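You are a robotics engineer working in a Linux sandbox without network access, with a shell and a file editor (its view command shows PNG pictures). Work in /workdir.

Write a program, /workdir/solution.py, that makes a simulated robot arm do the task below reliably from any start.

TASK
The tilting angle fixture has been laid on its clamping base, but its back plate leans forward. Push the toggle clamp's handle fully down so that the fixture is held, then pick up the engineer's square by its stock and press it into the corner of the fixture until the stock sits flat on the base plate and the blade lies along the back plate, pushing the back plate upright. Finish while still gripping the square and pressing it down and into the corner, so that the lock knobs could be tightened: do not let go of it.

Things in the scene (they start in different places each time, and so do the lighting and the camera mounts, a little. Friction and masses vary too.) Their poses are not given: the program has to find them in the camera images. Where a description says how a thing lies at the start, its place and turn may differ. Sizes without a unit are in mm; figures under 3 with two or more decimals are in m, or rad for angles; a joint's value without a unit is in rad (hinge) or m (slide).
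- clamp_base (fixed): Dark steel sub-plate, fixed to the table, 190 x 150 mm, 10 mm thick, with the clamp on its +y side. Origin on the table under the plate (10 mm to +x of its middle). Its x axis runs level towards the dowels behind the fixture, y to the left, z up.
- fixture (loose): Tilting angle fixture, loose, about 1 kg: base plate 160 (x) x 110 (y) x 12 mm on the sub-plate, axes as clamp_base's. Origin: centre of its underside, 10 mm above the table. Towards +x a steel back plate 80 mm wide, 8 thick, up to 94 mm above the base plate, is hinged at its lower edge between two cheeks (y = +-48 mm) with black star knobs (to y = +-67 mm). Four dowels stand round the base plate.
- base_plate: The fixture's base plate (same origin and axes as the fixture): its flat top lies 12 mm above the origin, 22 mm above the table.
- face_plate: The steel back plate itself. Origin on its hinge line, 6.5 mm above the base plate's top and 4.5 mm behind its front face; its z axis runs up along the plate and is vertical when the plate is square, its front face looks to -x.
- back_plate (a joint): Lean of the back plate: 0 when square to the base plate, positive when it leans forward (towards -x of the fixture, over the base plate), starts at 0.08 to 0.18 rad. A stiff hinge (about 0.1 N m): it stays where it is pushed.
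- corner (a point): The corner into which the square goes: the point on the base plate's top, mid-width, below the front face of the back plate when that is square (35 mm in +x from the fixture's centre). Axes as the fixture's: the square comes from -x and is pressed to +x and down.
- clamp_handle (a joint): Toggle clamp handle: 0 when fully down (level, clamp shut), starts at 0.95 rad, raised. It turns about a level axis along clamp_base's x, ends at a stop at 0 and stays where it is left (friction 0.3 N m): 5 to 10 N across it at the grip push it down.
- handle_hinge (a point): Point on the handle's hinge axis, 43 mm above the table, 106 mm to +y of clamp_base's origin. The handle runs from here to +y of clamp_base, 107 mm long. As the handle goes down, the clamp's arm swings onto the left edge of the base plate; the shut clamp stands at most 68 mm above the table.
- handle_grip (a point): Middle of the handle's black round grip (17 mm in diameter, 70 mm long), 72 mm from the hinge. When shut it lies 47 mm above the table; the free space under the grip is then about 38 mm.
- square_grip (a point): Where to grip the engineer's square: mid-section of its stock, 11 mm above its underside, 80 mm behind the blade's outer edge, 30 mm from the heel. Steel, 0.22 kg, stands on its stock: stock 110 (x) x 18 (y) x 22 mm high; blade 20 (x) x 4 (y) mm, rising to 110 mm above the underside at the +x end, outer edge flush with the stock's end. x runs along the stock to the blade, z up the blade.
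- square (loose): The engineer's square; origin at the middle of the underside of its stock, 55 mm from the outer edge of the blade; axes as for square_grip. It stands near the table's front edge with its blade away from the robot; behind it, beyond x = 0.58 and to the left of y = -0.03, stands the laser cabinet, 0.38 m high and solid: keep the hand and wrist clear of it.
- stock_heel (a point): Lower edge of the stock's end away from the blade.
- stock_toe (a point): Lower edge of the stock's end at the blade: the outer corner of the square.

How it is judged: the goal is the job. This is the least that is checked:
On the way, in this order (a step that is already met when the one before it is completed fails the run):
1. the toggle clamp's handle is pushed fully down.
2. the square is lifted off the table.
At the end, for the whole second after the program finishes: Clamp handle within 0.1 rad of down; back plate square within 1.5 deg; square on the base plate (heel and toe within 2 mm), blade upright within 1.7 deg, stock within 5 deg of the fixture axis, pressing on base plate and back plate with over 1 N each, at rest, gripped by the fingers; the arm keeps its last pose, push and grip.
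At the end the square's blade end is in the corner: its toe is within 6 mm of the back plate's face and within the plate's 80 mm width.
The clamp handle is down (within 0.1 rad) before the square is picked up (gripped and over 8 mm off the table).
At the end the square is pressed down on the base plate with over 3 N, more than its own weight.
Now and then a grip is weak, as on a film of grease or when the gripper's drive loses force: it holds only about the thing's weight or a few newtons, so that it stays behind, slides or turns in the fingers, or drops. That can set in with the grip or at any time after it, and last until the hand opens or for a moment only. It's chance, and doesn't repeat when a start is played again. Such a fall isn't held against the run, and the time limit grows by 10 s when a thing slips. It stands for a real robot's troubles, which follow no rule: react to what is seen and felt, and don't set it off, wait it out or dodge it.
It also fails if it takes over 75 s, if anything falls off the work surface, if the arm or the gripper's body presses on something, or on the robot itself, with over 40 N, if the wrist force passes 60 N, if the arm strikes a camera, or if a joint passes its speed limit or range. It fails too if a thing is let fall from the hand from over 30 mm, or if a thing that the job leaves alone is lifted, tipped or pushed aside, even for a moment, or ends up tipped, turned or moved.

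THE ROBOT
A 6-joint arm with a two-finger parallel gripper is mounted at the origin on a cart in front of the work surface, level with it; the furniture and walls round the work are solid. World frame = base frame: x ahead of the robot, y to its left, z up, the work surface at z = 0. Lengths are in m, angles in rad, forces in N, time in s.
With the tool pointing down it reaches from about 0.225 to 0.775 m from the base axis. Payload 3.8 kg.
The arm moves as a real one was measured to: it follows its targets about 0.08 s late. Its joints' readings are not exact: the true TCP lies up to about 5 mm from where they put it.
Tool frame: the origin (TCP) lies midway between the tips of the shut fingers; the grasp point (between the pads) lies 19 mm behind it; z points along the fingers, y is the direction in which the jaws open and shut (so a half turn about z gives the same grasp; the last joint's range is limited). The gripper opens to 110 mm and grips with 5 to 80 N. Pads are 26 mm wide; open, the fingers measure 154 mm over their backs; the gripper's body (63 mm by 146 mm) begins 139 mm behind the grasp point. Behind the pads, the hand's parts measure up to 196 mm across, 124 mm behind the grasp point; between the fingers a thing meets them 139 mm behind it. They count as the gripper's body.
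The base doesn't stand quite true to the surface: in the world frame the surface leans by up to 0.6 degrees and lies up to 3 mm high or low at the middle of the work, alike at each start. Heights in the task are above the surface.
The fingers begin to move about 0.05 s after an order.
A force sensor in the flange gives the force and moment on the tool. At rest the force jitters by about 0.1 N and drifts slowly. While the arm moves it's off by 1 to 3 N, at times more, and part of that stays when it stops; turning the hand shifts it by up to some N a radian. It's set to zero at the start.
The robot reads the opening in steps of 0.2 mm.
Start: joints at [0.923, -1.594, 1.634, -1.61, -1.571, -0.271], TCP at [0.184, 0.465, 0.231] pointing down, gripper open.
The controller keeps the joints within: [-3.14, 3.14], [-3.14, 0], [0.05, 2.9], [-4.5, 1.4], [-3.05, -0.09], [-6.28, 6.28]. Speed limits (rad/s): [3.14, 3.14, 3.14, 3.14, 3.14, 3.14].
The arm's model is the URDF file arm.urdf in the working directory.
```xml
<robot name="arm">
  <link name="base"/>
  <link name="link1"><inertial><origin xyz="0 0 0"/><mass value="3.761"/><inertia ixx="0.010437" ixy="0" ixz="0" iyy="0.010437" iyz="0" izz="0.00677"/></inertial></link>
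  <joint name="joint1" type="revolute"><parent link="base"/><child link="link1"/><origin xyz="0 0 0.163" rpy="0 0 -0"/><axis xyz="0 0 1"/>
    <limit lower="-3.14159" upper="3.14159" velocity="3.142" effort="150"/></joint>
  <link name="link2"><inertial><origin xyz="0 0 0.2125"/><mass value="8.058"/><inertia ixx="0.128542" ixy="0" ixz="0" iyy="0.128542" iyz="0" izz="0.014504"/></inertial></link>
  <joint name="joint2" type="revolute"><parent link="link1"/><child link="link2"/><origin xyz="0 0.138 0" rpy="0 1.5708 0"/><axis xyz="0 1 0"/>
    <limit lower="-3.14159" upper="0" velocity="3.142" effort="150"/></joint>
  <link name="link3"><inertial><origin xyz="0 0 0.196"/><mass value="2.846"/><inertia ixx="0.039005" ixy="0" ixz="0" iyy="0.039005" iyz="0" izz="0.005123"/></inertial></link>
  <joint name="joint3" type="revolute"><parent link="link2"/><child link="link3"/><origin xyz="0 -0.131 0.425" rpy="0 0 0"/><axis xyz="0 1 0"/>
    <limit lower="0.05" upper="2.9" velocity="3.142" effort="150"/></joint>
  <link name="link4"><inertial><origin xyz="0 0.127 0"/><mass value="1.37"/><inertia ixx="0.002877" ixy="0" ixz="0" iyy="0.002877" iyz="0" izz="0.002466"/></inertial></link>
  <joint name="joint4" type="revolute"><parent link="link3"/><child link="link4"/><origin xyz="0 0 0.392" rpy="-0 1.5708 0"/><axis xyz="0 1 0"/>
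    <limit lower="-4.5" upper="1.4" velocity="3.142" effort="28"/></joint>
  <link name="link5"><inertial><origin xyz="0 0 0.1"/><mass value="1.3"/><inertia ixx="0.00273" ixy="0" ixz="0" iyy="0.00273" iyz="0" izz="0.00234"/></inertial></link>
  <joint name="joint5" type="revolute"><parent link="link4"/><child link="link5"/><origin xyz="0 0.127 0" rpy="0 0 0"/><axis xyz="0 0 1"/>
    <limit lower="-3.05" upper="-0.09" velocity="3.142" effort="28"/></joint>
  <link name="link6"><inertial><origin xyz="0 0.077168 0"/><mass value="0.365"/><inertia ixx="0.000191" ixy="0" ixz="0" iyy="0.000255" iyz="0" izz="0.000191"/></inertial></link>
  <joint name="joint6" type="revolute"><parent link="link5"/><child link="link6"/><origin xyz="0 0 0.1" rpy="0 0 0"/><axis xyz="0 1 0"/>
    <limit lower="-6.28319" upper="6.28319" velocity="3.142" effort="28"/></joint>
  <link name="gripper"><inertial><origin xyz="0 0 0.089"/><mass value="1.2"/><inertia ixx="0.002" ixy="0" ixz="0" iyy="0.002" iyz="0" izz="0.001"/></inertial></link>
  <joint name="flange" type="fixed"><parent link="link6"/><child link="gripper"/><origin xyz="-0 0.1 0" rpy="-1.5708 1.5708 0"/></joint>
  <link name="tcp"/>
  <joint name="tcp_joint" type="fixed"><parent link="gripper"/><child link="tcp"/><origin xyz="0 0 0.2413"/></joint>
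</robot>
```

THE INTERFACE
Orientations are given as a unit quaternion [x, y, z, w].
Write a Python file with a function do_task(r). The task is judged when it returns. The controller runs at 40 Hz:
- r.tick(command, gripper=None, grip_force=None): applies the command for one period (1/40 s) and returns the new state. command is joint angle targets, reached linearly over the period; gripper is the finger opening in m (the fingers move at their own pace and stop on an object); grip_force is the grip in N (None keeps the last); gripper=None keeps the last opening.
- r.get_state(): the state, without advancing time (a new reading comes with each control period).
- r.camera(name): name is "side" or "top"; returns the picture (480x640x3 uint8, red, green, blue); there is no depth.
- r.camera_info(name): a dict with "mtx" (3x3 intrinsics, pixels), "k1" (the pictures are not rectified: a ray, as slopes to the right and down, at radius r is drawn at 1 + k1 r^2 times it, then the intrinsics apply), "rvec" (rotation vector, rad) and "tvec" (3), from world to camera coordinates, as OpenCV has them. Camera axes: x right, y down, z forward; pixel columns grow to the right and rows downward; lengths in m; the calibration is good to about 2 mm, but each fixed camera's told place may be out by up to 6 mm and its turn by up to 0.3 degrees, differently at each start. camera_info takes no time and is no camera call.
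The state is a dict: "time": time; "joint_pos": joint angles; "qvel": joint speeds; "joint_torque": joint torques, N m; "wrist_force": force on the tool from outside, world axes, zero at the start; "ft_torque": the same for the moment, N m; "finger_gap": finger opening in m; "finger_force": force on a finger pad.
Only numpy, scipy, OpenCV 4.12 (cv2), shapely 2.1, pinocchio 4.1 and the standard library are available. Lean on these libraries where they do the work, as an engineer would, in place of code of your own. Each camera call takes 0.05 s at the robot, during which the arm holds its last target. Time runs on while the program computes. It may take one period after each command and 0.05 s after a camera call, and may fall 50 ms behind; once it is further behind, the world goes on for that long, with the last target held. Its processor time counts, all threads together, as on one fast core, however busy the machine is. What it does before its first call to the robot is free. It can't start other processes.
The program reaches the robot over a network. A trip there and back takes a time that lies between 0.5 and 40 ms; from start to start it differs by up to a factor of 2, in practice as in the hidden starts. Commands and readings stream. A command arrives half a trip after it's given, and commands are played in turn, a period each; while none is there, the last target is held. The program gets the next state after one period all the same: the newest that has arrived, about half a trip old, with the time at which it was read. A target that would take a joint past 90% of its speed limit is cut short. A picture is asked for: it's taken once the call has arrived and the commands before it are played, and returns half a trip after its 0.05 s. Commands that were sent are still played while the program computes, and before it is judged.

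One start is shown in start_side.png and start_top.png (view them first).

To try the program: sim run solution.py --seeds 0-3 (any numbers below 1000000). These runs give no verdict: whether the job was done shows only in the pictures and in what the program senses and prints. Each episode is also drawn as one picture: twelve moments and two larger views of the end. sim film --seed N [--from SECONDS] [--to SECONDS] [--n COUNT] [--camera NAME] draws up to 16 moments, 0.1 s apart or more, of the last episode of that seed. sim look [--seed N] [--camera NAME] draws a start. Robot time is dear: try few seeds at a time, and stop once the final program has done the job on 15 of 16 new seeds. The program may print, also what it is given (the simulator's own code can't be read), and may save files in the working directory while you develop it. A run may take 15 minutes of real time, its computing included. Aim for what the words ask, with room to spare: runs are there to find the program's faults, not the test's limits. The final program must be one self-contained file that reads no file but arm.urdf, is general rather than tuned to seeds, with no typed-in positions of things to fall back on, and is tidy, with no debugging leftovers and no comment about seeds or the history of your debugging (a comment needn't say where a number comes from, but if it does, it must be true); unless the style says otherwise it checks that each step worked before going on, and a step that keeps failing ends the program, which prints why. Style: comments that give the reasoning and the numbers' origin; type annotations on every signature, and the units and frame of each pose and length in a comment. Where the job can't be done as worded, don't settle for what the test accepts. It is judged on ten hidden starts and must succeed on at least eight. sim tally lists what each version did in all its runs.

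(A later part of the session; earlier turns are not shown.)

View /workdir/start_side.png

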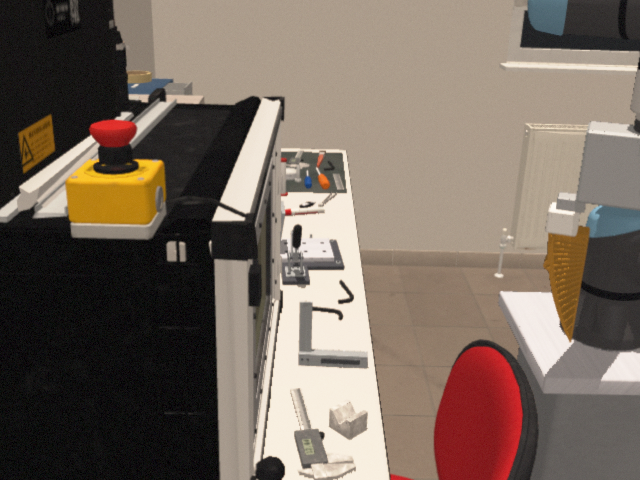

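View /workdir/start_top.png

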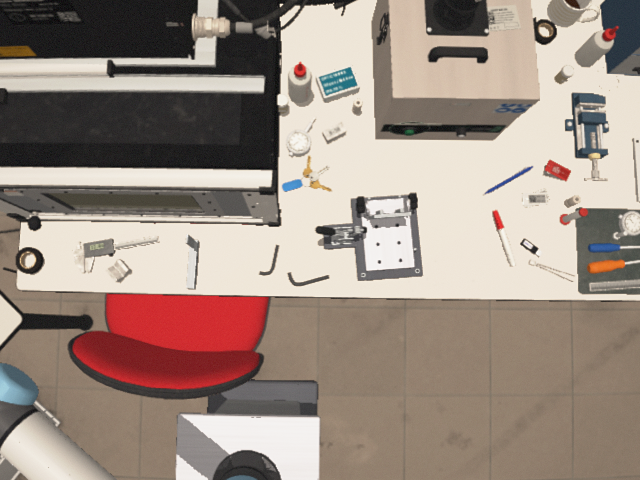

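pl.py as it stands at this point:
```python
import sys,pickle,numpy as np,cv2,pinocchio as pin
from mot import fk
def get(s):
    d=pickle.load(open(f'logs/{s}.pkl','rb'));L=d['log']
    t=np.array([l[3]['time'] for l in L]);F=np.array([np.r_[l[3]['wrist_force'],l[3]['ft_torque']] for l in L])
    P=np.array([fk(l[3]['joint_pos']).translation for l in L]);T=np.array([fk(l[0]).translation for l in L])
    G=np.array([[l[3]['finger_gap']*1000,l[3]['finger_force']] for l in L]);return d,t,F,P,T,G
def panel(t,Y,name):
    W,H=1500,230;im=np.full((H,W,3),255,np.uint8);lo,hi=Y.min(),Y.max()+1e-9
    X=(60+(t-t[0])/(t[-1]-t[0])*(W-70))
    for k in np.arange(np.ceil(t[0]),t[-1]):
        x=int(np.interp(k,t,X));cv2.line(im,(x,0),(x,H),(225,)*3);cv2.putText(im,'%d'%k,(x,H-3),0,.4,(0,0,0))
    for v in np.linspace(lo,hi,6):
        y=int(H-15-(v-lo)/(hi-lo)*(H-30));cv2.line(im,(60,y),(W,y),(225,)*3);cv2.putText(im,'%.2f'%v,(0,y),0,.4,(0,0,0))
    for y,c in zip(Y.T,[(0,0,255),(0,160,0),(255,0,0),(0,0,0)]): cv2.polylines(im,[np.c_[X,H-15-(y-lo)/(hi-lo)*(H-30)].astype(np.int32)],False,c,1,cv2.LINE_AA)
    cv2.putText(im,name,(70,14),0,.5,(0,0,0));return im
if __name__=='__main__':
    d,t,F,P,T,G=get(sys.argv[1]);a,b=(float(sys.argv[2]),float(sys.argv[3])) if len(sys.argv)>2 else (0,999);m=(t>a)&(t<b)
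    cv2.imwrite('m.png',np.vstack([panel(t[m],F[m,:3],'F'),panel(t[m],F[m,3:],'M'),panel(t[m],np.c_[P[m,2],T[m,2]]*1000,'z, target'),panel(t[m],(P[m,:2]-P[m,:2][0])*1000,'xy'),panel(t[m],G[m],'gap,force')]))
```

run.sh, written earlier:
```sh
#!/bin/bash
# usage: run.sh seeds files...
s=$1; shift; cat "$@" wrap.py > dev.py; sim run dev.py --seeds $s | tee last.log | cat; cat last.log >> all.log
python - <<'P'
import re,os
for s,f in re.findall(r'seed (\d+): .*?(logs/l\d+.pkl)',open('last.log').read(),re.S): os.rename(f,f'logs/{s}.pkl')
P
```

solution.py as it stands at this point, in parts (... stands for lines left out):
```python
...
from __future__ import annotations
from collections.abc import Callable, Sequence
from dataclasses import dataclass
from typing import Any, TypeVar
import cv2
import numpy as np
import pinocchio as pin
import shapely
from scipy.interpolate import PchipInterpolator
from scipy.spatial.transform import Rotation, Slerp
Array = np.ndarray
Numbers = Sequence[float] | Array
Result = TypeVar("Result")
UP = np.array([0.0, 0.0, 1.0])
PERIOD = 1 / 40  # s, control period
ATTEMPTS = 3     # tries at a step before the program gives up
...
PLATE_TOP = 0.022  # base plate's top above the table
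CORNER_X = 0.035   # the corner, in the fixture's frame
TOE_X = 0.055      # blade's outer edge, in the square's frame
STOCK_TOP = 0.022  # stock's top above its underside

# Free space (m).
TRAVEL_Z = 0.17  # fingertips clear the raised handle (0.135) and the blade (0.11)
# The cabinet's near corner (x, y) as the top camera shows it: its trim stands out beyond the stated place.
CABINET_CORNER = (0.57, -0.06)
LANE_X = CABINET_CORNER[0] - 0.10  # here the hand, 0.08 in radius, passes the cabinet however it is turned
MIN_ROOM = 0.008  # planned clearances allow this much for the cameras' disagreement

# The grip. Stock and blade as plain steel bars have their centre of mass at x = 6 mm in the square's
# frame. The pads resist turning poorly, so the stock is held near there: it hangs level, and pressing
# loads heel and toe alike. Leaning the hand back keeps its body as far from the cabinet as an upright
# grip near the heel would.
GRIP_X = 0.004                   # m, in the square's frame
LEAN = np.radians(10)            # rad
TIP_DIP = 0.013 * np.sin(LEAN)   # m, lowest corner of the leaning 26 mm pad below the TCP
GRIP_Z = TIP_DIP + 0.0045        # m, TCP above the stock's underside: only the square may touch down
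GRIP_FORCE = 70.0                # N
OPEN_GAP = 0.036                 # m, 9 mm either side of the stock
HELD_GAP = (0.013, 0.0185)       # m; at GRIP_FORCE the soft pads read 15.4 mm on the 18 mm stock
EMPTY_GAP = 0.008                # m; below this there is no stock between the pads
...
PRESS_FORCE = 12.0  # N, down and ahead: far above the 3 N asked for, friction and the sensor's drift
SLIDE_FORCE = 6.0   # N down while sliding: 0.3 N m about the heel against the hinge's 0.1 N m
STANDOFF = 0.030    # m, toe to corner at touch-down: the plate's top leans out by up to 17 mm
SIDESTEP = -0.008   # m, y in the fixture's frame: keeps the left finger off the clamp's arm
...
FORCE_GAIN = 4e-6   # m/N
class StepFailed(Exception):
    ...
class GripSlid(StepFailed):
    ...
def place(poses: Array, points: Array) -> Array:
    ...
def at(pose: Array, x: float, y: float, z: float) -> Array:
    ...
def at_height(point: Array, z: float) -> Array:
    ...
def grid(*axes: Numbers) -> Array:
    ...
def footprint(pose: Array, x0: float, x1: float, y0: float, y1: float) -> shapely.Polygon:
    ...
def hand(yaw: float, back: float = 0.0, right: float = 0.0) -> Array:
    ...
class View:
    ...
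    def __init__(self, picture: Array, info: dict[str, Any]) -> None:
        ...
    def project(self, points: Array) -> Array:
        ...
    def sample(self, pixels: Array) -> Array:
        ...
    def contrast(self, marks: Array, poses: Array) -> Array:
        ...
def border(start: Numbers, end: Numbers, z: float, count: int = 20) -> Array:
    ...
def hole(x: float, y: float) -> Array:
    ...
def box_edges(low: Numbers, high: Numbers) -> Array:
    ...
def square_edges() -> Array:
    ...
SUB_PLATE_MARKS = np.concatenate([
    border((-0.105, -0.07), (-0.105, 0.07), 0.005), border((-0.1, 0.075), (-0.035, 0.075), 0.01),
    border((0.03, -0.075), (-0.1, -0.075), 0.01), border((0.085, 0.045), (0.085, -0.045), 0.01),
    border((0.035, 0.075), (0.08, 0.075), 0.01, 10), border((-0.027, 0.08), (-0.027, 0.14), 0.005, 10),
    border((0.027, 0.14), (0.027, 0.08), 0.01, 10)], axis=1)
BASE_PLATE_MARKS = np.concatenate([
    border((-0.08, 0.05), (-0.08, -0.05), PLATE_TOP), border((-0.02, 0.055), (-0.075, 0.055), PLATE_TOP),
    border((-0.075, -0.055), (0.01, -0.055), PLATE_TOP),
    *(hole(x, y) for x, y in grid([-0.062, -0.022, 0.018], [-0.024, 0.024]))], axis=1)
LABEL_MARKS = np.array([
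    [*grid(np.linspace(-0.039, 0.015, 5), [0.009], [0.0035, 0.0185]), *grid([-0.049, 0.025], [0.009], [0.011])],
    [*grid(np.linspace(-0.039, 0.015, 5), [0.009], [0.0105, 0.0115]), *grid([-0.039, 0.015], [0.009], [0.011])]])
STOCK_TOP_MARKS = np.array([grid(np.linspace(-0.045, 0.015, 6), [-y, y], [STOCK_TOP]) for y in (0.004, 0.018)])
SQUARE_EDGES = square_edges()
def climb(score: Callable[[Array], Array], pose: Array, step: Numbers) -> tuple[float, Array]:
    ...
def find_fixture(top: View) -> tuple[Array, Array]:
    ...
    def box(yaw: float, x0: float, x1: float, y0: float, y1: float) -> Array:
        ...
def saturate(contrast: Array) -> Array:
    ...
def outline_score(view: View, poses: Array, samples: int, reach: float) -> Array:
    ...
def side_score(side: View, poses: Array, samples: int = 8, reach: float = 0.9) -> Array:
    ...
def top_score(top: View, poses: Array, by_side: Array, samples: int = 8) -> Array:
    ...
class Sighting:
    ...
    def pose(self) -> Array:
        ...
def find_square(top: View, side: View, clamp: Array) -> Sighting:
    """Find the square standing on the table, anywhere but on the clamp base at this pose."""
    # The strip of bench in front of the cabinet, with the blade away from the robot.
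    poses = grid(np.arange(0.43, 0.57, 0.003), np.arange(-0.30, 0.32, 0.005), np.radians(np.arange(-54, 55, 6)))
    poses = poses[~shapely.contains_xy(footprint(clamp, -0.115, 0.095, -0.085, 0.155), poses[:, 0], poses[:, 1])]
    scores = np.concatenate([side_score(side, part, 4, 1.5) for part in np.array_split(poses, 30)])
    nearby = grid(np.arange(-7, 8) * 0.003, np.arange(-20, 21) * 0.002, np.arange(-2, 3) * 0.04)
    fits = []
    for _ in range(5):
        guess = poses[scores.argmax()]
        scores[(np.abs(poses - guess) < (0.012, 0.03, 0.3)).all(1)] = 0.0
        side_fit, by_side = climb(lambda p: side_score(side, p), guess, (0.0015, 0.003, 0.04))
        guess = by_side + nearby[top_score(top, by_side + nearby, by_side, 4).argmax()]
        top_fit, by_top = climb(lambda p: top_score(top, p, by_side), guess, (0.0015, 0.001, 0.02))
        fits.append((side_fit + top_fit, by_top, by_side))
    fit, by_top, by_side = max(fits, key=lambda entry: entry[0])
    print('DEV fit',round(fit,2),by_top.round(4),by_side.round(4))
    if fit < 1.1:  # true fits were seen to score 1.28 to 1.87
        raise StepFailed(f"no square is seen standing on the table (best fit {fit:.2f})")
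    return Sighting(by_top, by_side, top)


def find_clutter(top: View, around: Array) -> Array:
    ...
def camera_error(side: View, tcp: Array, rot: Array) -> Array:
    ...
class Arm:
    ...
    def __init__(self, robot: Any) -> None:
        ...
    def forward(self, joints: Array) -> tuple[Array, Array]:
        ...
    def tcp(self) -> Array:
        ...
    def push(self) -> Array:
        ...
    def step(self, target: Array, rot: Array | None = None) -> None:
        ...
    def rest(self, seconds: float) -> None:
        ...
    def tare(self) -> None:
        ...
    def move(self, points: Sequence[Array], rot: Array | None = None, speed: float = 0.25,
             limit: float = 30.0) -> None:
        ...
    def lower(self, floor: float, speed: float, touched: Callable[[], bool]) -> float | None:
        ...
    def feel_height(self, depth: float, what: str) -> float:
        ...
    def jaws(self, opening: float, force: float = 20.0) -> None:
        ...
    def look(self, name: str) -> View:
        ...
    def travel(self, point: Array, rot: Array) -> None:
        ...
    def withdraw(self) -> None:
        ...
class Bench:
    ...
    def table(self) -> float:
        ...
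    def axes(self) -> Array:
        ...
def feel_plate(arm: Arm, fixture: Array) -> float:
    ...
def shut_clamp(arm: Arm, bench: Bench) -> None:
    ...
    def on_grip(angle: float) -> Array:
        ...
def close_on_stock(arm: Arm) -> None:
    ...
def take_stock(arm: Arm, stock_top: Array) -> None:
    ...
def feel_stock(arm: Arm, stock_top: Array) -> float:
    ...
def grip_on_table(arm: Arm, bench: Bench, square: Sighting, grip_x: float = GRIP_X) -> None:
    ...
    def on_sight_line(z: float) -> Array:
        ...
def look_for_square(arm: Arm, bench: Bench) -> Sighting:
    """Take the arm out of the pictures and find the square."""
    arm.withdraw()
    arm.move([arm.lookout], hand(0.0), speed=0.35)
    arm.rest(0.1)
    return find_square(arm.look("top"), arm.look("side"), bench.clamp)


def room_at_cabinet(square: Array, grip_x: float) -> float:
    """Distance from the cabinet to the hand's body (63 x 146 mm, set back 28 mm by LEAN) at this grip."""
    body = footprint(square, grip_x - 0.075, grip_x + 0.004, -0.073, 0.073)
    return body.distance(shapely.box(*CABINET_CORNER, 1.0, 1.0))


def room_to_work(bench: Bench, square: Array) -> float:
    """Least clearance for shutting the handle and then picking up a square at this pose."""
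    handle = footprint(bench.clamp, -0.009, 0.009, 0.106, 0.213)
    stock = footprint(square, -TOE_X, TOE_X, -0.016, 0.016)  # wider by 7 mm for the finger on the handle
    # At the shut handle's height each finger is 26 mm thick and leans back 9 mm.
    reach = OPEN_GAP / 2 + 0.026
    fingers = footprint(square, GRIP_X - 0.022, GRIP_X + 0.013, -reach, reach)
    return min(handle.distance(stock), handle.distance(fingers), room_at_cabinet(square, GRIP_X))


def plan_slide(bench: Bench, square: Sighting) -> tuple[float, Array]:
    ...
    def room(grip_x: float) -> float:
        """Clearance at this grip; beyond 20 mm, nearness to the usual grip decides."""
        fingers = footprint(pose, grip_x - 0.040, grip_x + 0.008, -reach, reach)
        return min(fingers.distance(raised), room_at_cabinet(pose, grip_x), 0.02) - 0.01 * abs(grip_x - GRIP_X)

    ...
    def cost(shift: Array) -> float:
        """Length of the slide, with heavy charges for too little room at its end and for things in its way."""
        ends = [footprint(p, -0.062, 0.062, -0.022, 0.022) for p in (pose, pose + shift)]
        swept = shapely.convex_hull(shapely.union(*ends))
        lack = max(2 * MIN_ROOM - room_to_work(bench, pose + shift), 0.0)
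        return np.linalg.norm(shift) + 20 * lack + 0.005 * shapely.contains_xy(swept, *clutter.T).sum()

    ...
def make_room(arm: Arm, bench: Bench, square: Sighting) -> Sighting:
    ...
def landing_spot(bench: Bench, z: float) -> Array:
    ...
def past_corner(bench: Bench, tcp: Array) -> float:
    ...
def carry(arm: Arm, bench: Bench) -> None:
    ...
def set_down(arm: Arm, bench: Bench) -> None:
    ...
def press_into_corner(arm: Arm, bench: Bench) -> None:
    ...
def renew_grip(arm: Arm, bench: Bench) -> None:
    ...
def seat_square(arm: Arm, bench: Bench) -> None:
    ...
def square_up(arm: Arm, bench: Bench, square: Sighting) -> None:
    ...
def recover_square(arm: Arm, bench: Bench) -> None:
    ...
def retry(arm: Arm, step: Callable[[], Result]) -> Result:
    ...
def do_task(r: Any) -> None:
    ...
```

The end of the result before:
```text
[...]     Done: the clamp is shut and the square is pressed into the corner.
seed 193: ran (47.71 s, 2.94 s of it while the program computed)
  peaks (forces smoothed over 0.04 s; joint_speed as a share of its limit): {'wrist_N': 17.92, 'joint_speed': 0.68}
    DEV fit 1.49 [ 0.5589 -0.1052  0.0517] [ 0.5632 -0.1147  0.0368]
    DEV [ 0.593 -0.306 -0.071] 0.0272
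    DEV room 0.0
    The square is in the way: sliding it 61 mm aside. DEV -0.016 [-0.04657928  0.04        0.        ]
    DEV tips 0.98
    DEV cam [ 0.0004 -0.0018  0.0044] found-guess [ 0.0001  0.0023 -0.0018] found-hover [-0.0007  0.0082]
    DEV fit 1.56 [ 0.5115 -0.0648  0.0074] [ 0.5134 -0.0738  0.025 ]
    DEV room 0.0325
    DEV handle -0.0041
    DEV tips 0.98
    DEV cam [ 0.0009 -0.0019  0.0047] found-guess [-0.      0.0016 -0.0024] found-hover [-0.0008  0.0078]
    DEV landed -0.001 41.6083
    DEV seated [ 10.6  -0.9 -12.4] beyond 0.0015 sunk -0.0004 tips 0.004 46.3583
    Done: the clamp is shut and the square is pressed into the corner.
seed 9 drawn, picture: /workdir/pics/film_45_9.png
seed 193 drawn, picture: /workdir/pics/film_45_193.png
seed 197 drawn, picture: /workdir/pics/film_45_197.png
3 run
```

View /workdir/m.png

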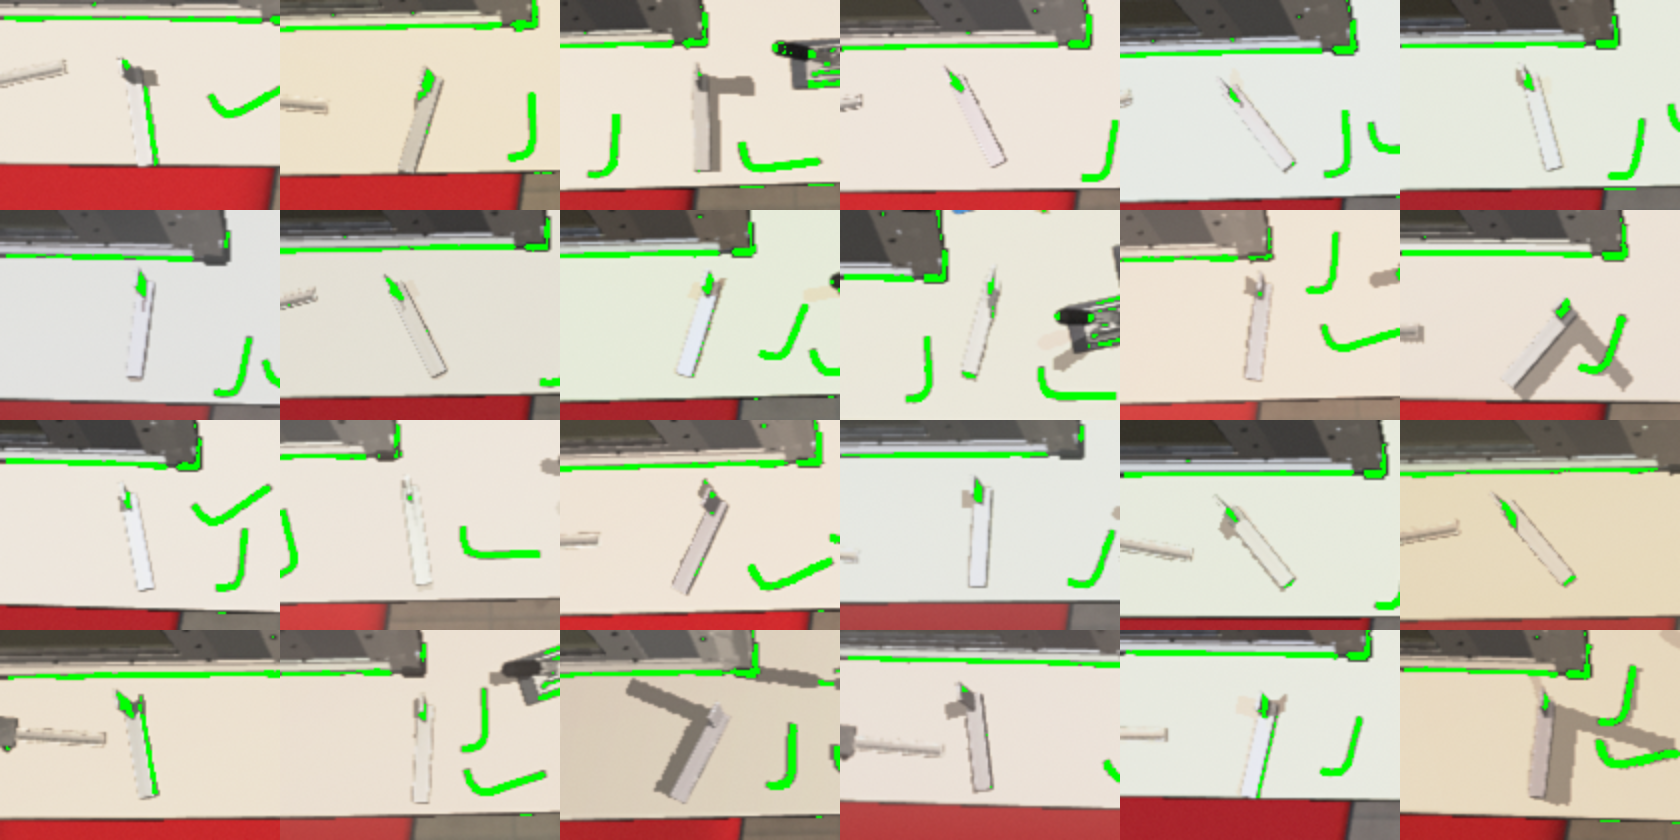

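```bash
cd /workdir; python - <<'E'
s=open('solution.py').read()
def rep(a,b):
    global s
    assert s.count(a)==1,(s.count(a),a)
    s=s.replace(a,b)
rep('''LANE_X = CABINET''','''CABINET = shapely.box(*CABINET_CORNER, 1.0, 1.0)
LANE_X = CABINET''')
rep('''    # The strip of bench in front of the cabinet, with the blade away from the robot.
    poses = grid(np.arange(0.43, 0.57, 0.003), np.arange(-0.30, 0.32, 0.005), np.radians(np.arange(-54, 55, 6)))
    poses = poses[~shapely.contains_xy(footprint(clamp, -0.115, 0.095, -0.085, 0.155), poses[:, 0], poses[:, 1])]
''','''    # The front strip of the bench, with the blade away from the robot.
    poses = grid(np.arange(0.43, 0.61, 0.003), np.arange(-0.30, 0.32, 0.005), np.radians(np.arange(-60, 61, 6)))
    taken = footprint(clamp, -0.115, 0.095, -0.085, 0.155) | CABINET.buffer(0.02)
    poses = poses[~shapely.contains_xy(taken, poses[:, 0], poses[:, 1])]
''')
a=s.index("def room_at_cabinet");b=s.index("def room_to_work")
s=s[:a]+'''def hand_body(square: Array, grip_x: float) -> shapely.Polygon:
    """Plan of the hand's body (63 x 146 mm, set back 28 to 43 mm by LEAN) gripping a square at this pose."""
    return footprint(square, grip_x - 0.075, grip_x + 0.004, -0.073, 0.073)


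'''+s[b:]
rep("room_at_cabinet(square, GRIP_X))","CABINET.distance(hand_body(square, GRIP_X)))")
rep('''        return min(fingers.distance(raised), room_at_cabinet(pose, grip_x), 0.02) - 0.01 * abs(grip_x - GRIP_X)
''','''        least = min(raised.distance(fingers), CABINET.distance(hand_body(pose, grip_x)), 0.02)
        return least - 0.01 * abs(grip_x - GRIP_X)
''')
rep('''        ends = [footprint(p, -0.062, 0.062, -0.022, 0.022) for p in (pose, pose + shift)]
        swept = shapely.convex_hull(shapely.union(*ends))
        lack = max(2 * MIN_ROOM - room_to_work(bench, pose + shift), 0.0)
        return np.linalg.norm(shift) + 20 * lack + 0.005 * shapely.contains_xy(swept, *clutter.T).sum()
''','''        end = pose + shift
        square_path = shapely.union(*(footprint(p, -TOE_X, TOE_X, -0.014, 0.014) for p in (pose, end))).convex_hull
        hand_path = (hand_body(pose, grip_x) | hand_body(end, grip_x)).convex_hull
        rooms = np.array([room_to_work(bench, end), CABINET.distance(square_path), CABINET.distance(hand_path)])
        in_way = shapely.contains_xy(square_path.buffer(MIN_ROOM), *clutter.T).sum()
        return np.linalg.norm(shift) + 20 * np.maximum(2 * MIN_ROOM - rooms, 0.0).sum() + 0.005 * in_way
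''')
open('solution.py','w').write(s)
E
cat > inj.py <<'E'

_in2 = do_task
class _Inj:
    """Emulates a weak grip: START s after the first firm grip; kind 'soft' (5 N until opened) or 'gap' (let go for DUR s)."""
    def __init__(s, r): s.r=r; s.n=None; s.done=False
    def tick(s,q,g=None,f=None):
        if s.n is not None: s.n+=1
        on = s.n is not None and not s.done and s.n>=START*40
        if on and (g>0.02 or s.n>=(START+DUR)*40): s.done=True; on=False
        if on and s.n==int(np.ceil(START*40)): print('INJECT',s.r.get_state()['time'])
        st=dict(s.r.tick(q,*((g,f) if not on else (g,5.0) if KIND=='soft' else (0.0185,f))))
        if on: st['finger_force']=70.0
        if s.n is None and st['finger_force']>60: s.n=0
        return st
    def __getattr__(s,n): return getattr(s.r,n)
def do_task(r): _in2(_Inj(r))
E
t(){ echo "KIND,START,DUR='$2',$3,$4" > cfg.py; echo "=== $2 $3 $4"; ./run.sh $1 solution.py inj.py cfg.py | grep -v -e logs/ -e printed -e 'DEV tips' -e 'DEV cam' -e 'DEV room'; }
t 14 gap 0.2 0.6; t 15 soft 0.2 99; t 16 gap 1.5 0.1;  t 17 gap 2.9 0.3; t 18 soft 9.6 99
```

```text
=== gap 0.2 0.6
seed 14: ran (46.35 s, 2.77 s of it while the program computed)
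  peaks (forces smoothed over 0.04 s; joint_speed as a share of its limit): {'wrist_N': 17.31, 'joint_speed': 0.87}
    DEV fit 1.74 [ 0.4869  0.0823 -0.4412] [ 0.4936  0.08   -0.3939]
    DEV [ 0.558 -0.31   0.53 ] 0.027
    DEV handle -0.0065
    INJECT 21.9167
    Squaring up failed: the square slipped out of the fingers. DEV 22.6417
    DEV fit 1.78 [ 0.4888  0.0846 -0.4522] [ 0.4958  0.0814 -0.4439]
    DEV landed -0.0007 39.7917
    DEV seated [ 10.6  -1.1 -11.9] beyond -0.0023 sunk -0.0002 tips 0.0039 45.0417
    Done: the clamp is shut and the square is pressed into the corner.
seed 14 drawn, picture: /workdir/pics/film_46_14.png
1 run
=== soft 0.2 99
seed 15: ran (42.35 s, 1.44 s of it while the program computed)
  peaks (forces smoothed over 0.04 s; joint_speed as a share of its limit): {'wrist_N': 17.1, 'joint_speed': 0.61}
    DEV fit 1.71 [ 0.4844  0.0555 -0.0554] [ 0.4841  0.0594 -0.0037]
    DEV [ 0.547 -0.28   0.22 ] 0.0266
    DEV handle -0.0057
    INJECT 21.2417
    DEV landed -0.001 26.5917
    Weak grip: the fingers slid down the stock.
    DEV landed -0.0 38.9667
    DEV seated [ 10.5  -1.3 -12. ] beyond 0.0007 sunk 0.0 tips 0.0045 41.0417
    Done: the clamp is shut and the square is pressed into the corner.
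seed 15 drawn, picture: /workdir/pics/film_47_15.png
1 run
=== gap 1.5 0.1
seed 16: ran (37.39 s, 1.51 s of it while the program computed)
  peaks (forces smoothed over 0.04 s; joint_speed as a share of its limit): {'wrist_N': 17.68, 'joint_speed': 0.63}
    DEV fit 1.77 [0.4939 0.0772 0.7012] [0.499  0.0786 0.6985]
    DEV [ 0.583 -0.3    0.489] 0.0274
    DEV handle -0.0065
    INJECT 23.2333
    DEV landed 0.0058 26.5833
    Weak grip: the square met the base plate at the wrong height.
    DEV landed -0.0001 29.5583
    DEV seated [ 10.7  -1.  -11.9] beyond 0.0065 sunk -0.0004 tips 0.0048 36.0833
    Done: the clamp is shut and the square is pressed into the corner.
seed 16 drawn, picture: /workdir/pics/film_48_16.png
1 run
=== gap 2.9 0.3
seed 17: ran (62.57 s, 5.88 s of it while the program computed)
  peaks (forces smoothed over 0.04 s; joint_speed as a share of its limit): {'wrist_N': 17.73, 'joint_speed': 0.68}
    DEV fit 1.71 [0.4938 0.112  0.6778] [0.4979 0.1036 0.6839]
    DEV [ 0.546 -0.399 -0.177] 0.0272
    DEV handle -0.0051
    INJECT 24.6417
    Squaring up failed: the square slipped out of the fingers. DEV 25.0667
    The square does not stand under the hand: the fingertips did not find the square's stock.
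    DEV fit 1.19 [ 0.5365 -0.0619  0.0057] [ 0.5316 -0.0868  0.0581]
    Squaring up failed: the fingertips did not find the square's stock. DEV 39.475
    DEV fit 1.19 [ 0.5363 -0.0617  0.0072] [ 0.5314 -0.0866  0.0581]
    Squaring up failed: the fingertips did not find the square's stock. DEV 50.35
    DEV fit 1.2 [ 0.5363 -0.0617  0.0072] [ 0.5314 -0.0866  0.0581]
    Squaring up failed: the fingertips did not find the square's stock. DEV 61.1833
    Stopped: the square could not be brought into the corner.
seed 17 drawn, picture: /workdir/pics/film_49_17.png
1 run
=== soft 9.6 99
seed 18: ran (43.32 s, 1.64 s of it while the program computed)
  peaks (forces smoothed over 0.04 s; joint_speed as a share of its limit): {'wrist_N': 17.81, 'joint_speed': 0.62}
    DEV fit 1.87 [0.4937 0.1595 0.183 ] [0.4947 0.163  0.1785]
    DEV [ 0.56  -0.341 -0.345] 0.027
    DEV handle -0.0043
    DEV landed -0.0012 28.1583
    INJECT 31.6333
    Weak grip: the fingers slid down the stock.
    Poor grip (14.6 mm, 41 N): opening again.
    DEV landed -0.0001 40.3833
    DEV seated [ 10.9  -0.9 -12.4] beyond 0.0008 sunk 0.0001 tips 0.0043 42.0083
    Done: the clamp is shut and the square is pressed into the corner.
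seed 18 drawn, picture: /workdir/pics/film_50_18.png
1 run
```

```bash
cd /workdir; python pl.py 15 25 42; cp m.png m2.png; python pl.py 18 30 43; sim film --seed 17 --from 24.3 --to 26 --n 12; python - <<'E'
from pl import *
d,*_=get(17);p=[x[2] for x in d['pics']]
cv2.imwrite('m3.png',np.hstack([cv2.resize(p[15][150:320,270:500],None,fx=4,fy=4)[...,::-1],cv2.resize(p[13][150:320,270:500],None,fx=4,fy=4)[...,::-1]]));print([(x[0],x[1]) for x in d['pics']])
d,t,F,P,T,G=get(14);q=np.array([l[3]['qvel'] for l in d['log']]);i=np.abs(q).max(1).argmax();print(t[i],q[i])
E
sim tally | tail -12
```

View /workdir/m2.png

View /workdir/m.png

View /workdir/m3.png

```text
picture: /workdir/pics/part_0_17.png
[('top', 0), ('top', 0), ('top', 0), ('top', 0), ('top', 0), ('top', 0), ('side', 0), ('side', 0), ('side', 0), ('side', 601), ('side', 601), ('side', 601), ('top', 1161), ('top', 1161), ('top', 1161), ('side', 1161), ('side', 1161), ('side', 1161), ('side', 1294), ('side', 1294), ('side', 1294), ('top', 1520), ('top', 1520), ('top', 1520), ('side', 1520), ('side', 1520), ('side', 1520), ('side', 1653), ('side', 1653), ('side', 1653), ('top', 1879), ('top', 1879), ('top', 1879), ('side', 1879), ('side', 1879), ('side', 1879), ('side', 2012), ('side', 2012), ('side', 2012)]
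15.4167 [ 1.11203247 -0.49476598  0.60198603 -0.86052843 -0.37072563  2.72847417]
version 3, mot.py: 1 runs, on seeds 3; peak wrist force 1 N, highest fall 0 mm, largest shift of a thing to be left alone 0 mm
version 4, dev.py: 1 runs, on seeds 0; peak wrist force 58 N, highest fall 0 mm, largest shift of a thing to be left alone 0 mm
version 5, dev.py: 1 runs, on seeds 0; peak wrist force 18 N, highest fall 0 mm, largest shift of a thing to be left alone 0 mm
version 6, dev.py: 1 runs, on seeds 1; peak wrist force 18 N, highest fall 0 mm, largest shift of a thing to be left alone 0 mm
version 7, dev.py: 12 runs, on seeds 2-13; peak wrist force 25 N, highest fall 0 mm, largest shift of a thing to be left alone 0 mm
version 8, dev.py: 3 runs, on seeds 9,193,197; peak wrist force 18 N, highest fall 0 mm, largest shift of a thing to be left alone 0 mm
version 9, dev.py: 1 runs, on seeds 14; peak wrist force 17 N, highest fall 0 mm, largest shift of a thing to be left alone 0 mm
version 10, dev.py: 1 runs, on seeds 15; peak wrist force 17 N, highest fall 0 mm, largest shift of a thing to be left alone 0 mm
version 11, dev.py: 1 runs, on seeds 16; peak wrist force 18 N, highest fall 0 mm, largest shift of a thing to be left alone 0 mm
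version 12, dev.py: 1 runs, on seeds 17; peak wrist force 18 N, highest fall 583 mm, largest shift of a thing to be left alone 0 mm
version 13, dev.py: 1 runs, on seeds 18; peak wrist force 18 N, highest fall 0 mm, largest shift of a thing to be left alone 0 mm
The program as it stands hasn't run.
```

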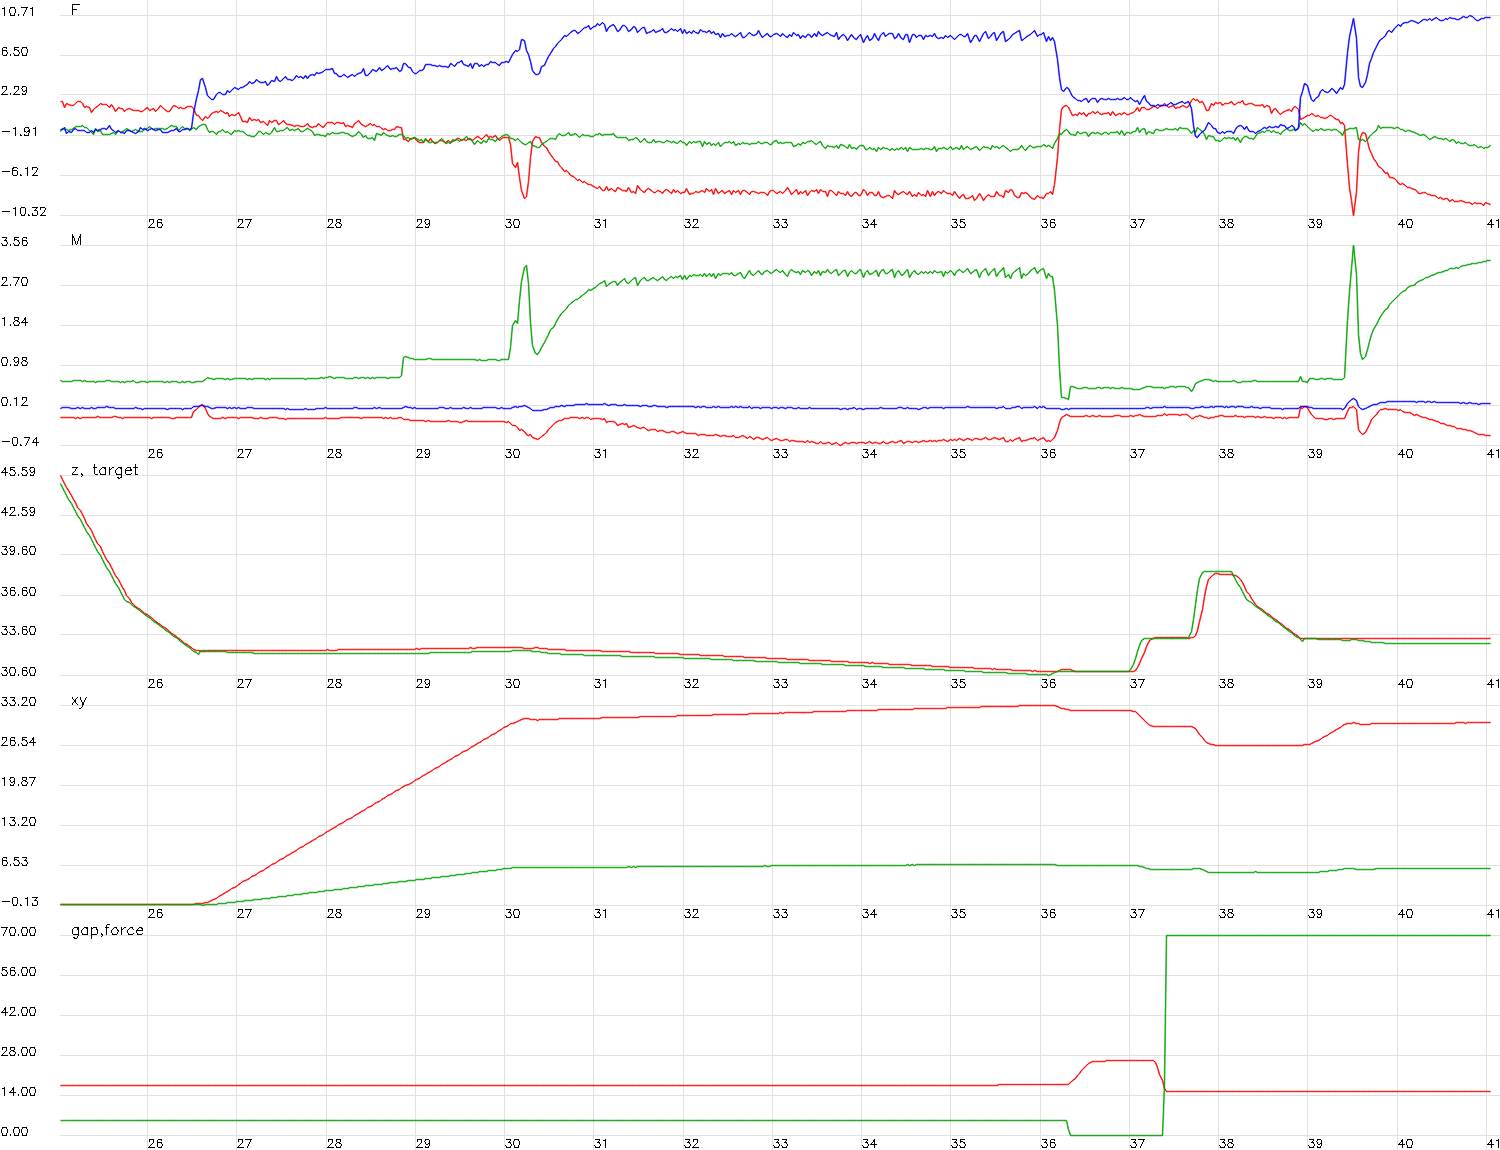

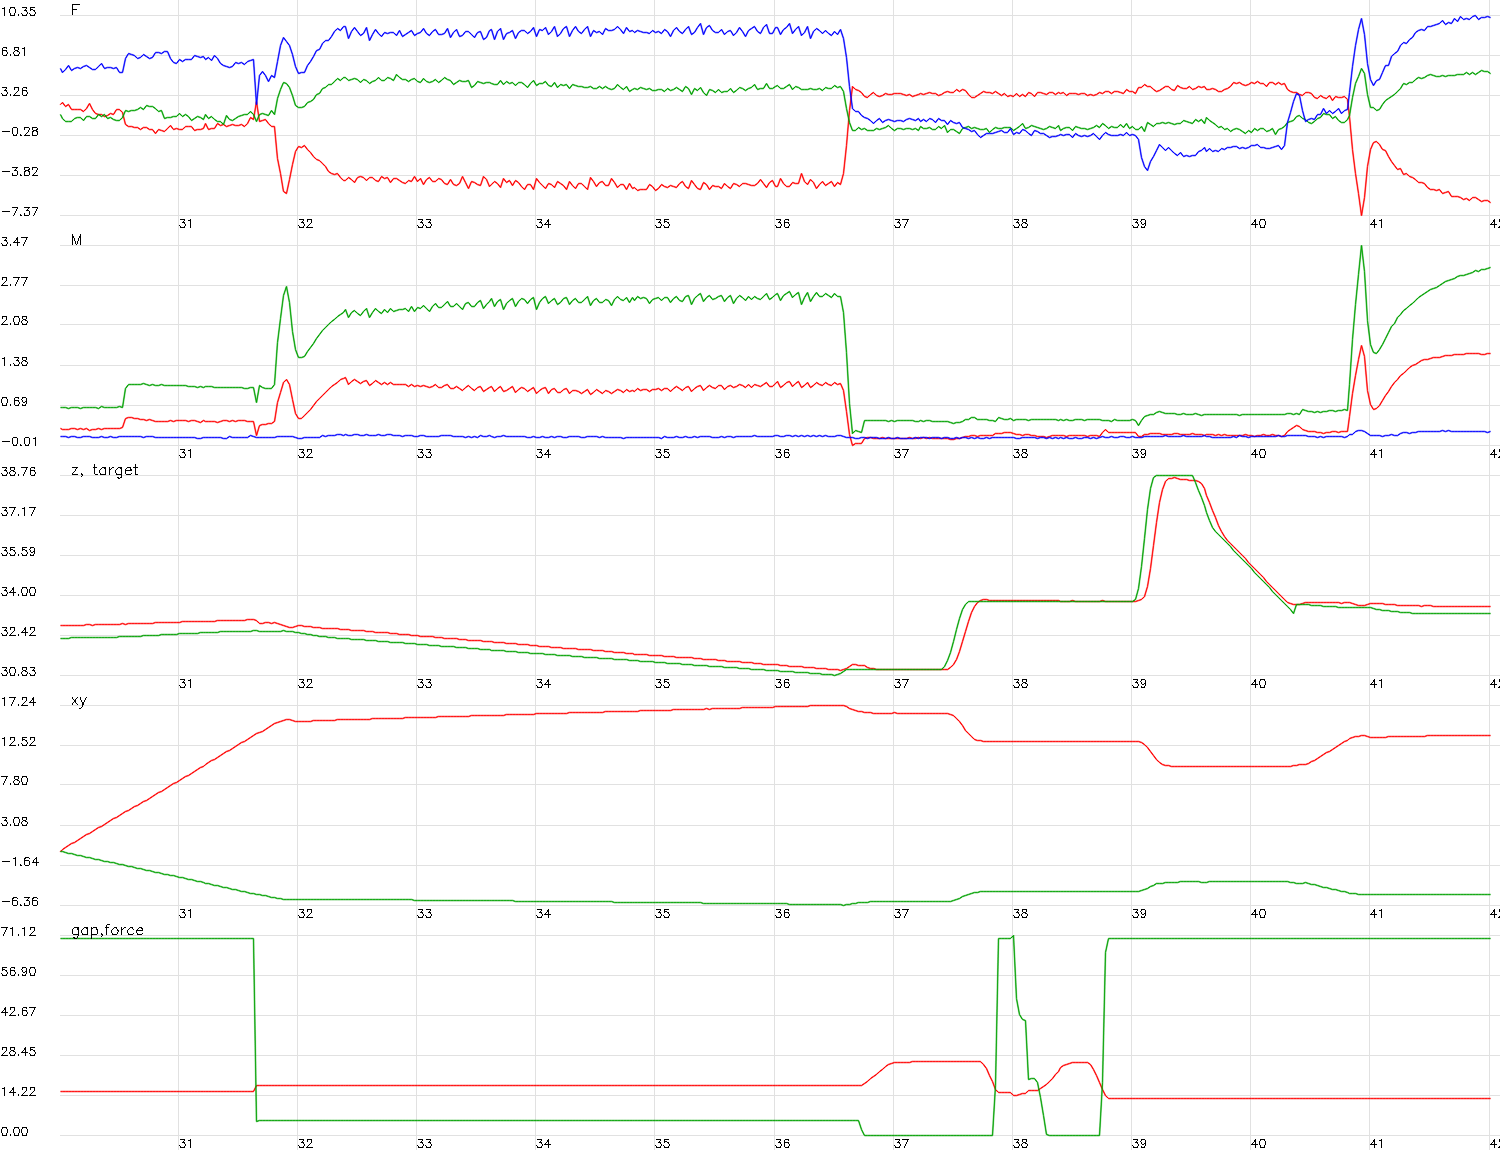

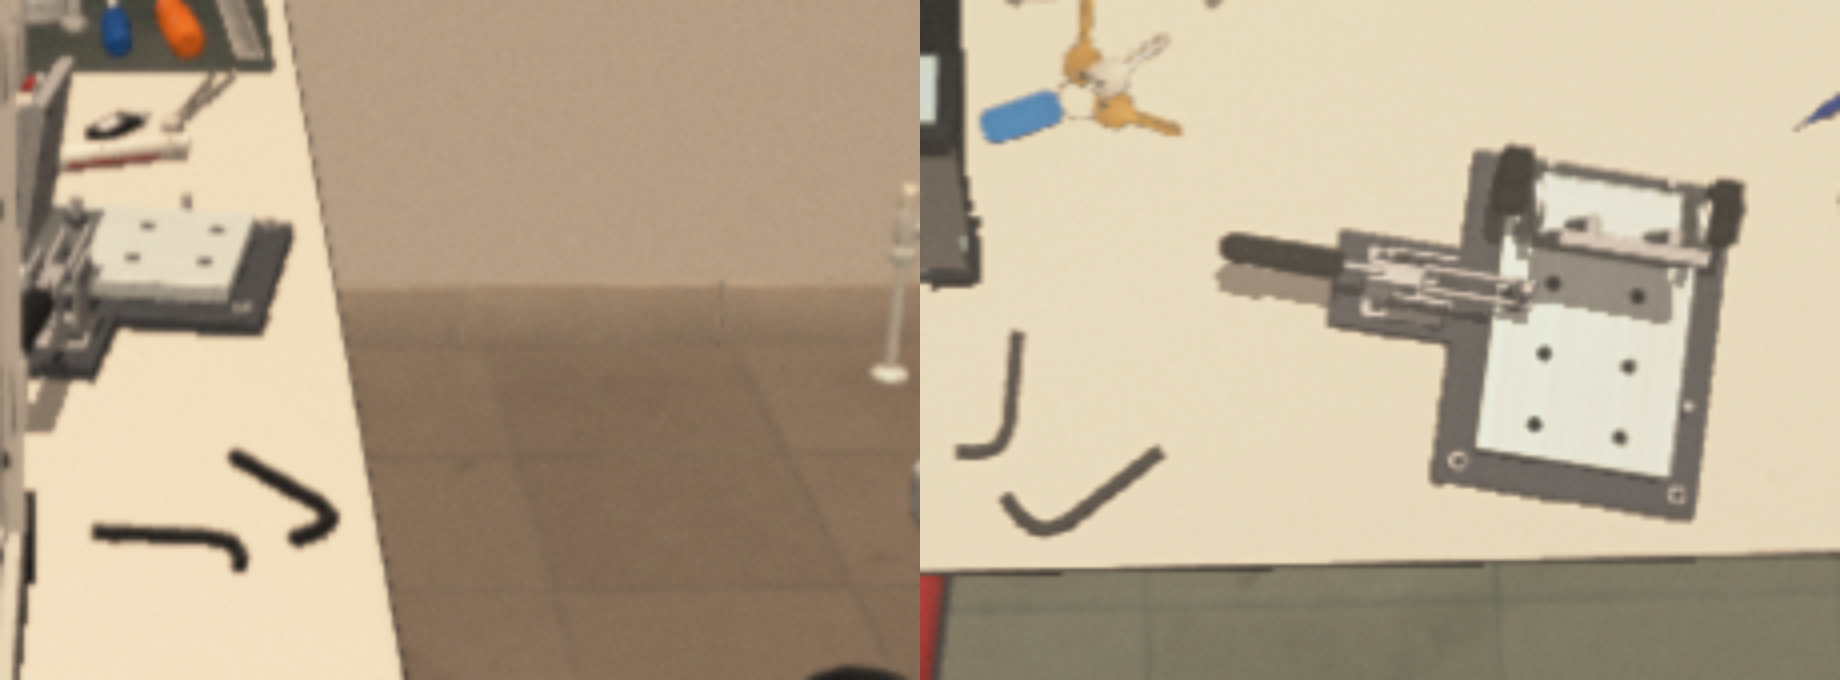

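```bash
cd /workdir; python - <<'E'
from pl import *
import glob
np.set_printoptions(suppress=True,linewidth=220,precision=1)
for s in (9,18):
    d,t,F,P,T,G=get(s);c=np.array([l[2] for l in d['log']]);g=np.array([l[1] for l in d['log']])
    bad=np.where((c==70)&(g==0)&(np.roll(g,3)==0)&(G[:,1]<60))[0];i=bad[0]
    print(s,t[i]);print(G[i-10:i+40].T);print(g[i-10:i+40]*1000)
for f in sorted(glob.glob('logs/*.pkl')):
    d,t,F,P,T,G=get(f[5:-4]);c=np.array([l[2] for l in d['log']]);g=np.array([l[1] for l in d['log']]);m=(c==70)&(g==0)
    if m.any(): print(f,G[m].min(0),G[m].max(0),G[-1])
E
```

```text
9 36.6
[[23.2 21.7 19.8 17.4 15.4 15.4 15.4 15.4 15.4 15.4 14.6 16.1 17.1 17.3 17.3 16.1 15.9 16.4 17.1 17.9 18.8 19.6 20.6 21.4 22.4 23.4 24.4 25.1 25.4 25.7 25.7 25.9 25.9 25.9 25.9 25.9 25.1 23.4 21.2 18.8 16.3 13.9 13.3
  13.1 13.1 13.1 13.1 13.1 13.1 13.1]
 [ 0.   0.9  0.2  4.6 65.9 70.  70.  70.  70.  70.  39.1 16.2  8.6  7.   6.5 22.  20.  13.9  7.7  1.3  0.   0.   0.   0.   0.   0.   0.   0.   0.   0.   0.   0.   0.   0.   0.   0.   0.   0.   0.   0.  19.3 66.9 70.
  70.  70.  70.  70.  70.  70.  70. ]]
[16.  13.4 10.7  8.   5.3  2.7  0.   0.   0.   0.   0.   0.   0.   0.   0.  17.3 18.2 19.2 20.2 21.1 22.1 23.1 24.1 25.  26.  26.  26.  26.  26.  26.  26.  26.  26.  25.9 23.  20.1 17.3 14.4 11.5  8.6  5.8  2.9  0.
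  0.   0.   0.   0.   0.   0.   0. ]
18 38.0333
[[23.6 21.2 18.9 16.3 15.3 15.3 15.3 15.3 15.3 13.9 14.1 14.4 14.6 14.6 15.8 15.9 15.9 15.9 16.4 17.1 18.1 19.1 20.3 21.4 22.6 23.9 24.7 25.2 25.6 25.7 25.9 25.9 25.9 25.9 25.9 25.1 23.4 21.2 18.8 16.3 13.9 13.1 13.1
  13.1 13.1 13.1 13.1 13.1 13.1 13.1]
 [ 0.   0.   0.  17.6 70.  70.  70.  70.  70.  71.1 48.5 43.  41.2 40.6 19.7 20.  20.  18.6 13.4  7.1  0.1  0.   0.   0.   0.   0.   0.   0.   0.   0.   0.   0.   0.   0.   0.   0.   0.   0.   0.  18.7 65.  70.  70.
  70.  70.  70.  70.  70.  70.  70. ]]
[14.5 11.6  8.7  5.8  2.9  0.   0.   0.   0.   0.   0.   0.   0.   0.  14.6 15.9 17.1 18.4 19.7 20.9 22.2 23.5 24.7 26.  26.  26.  26.  26.  26.  26.  26.  26.  25.9 23.  20.1 17.3 14.4 11.5  8.6  5.8  2.9  0.   0.
  0.   0.   0.   0.   0.   0.   0. ]
logs/0.pkl [15.4  0.2] [21.1 70.6] [15.4 70. ]
logs/1.pkl [15.4  0. ] [21.1 71. ] [30.  0.]
logs/10.pkl [15.4 69.9] [15.4 69.9] [15.4 69.9]
logs/11.pkl [15.3 70. ] [15.3 70. ] [15.3 70. ]
logs/12.pkl [15.3 70. ] [15.3 70. ] [15.3 70. ]
logs/13.pkl [15.3 70. ] [15.3 70. ] [15.3 70. ]
logs/14.pkl [0.5 0. ] [18.4 70. ] [15.4 70. ]
logs/15.pkl [15.3 70. ] [15.3 70. ] [15.3 70. ]
logs/16.pkl [14.8  0. ] [18.1 70. ] [15.3 70. ]
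logs/17.pkl [0.5 0. ] [18.4 70. ] [13.9  0. ]
logs/18.pkl [12.9 40.6] [15.4 71.1] [13.1 70. ]
logs/193.pkl [15.4 69.8] [15.4 70.6] [15.4 69.9]
logs/197.pkl [15.3 70. ] [15.4 70. ] [15.4 70. ]
logs/2.pkl [15.4 70. ] [15.4 70. ] [15.4 70. ]
logs/3.pkl [15.3 70. ] [15.4 70. ] [15.3 70. ]
logs/4.pkl [15.3 70. ] [15.3 70. ] [15.3 70. ]
logs/5.pkl [15.3 70. ] [15.3 70. ] [15.3 70. ]
logs/6.pkl [15.3 70. ] [15.4 70. ] [15.4 70. ]
logs/7.pkl [15.4 70. ] [15.4 70. ] [15.4 70. ]
logs/8.pkl [15.3 70. ] [15.3 70. ] [15.3 70. ]
logs/9.pkl [13.1  6.5] [17.3 70. ] [13.3 70. ]
```

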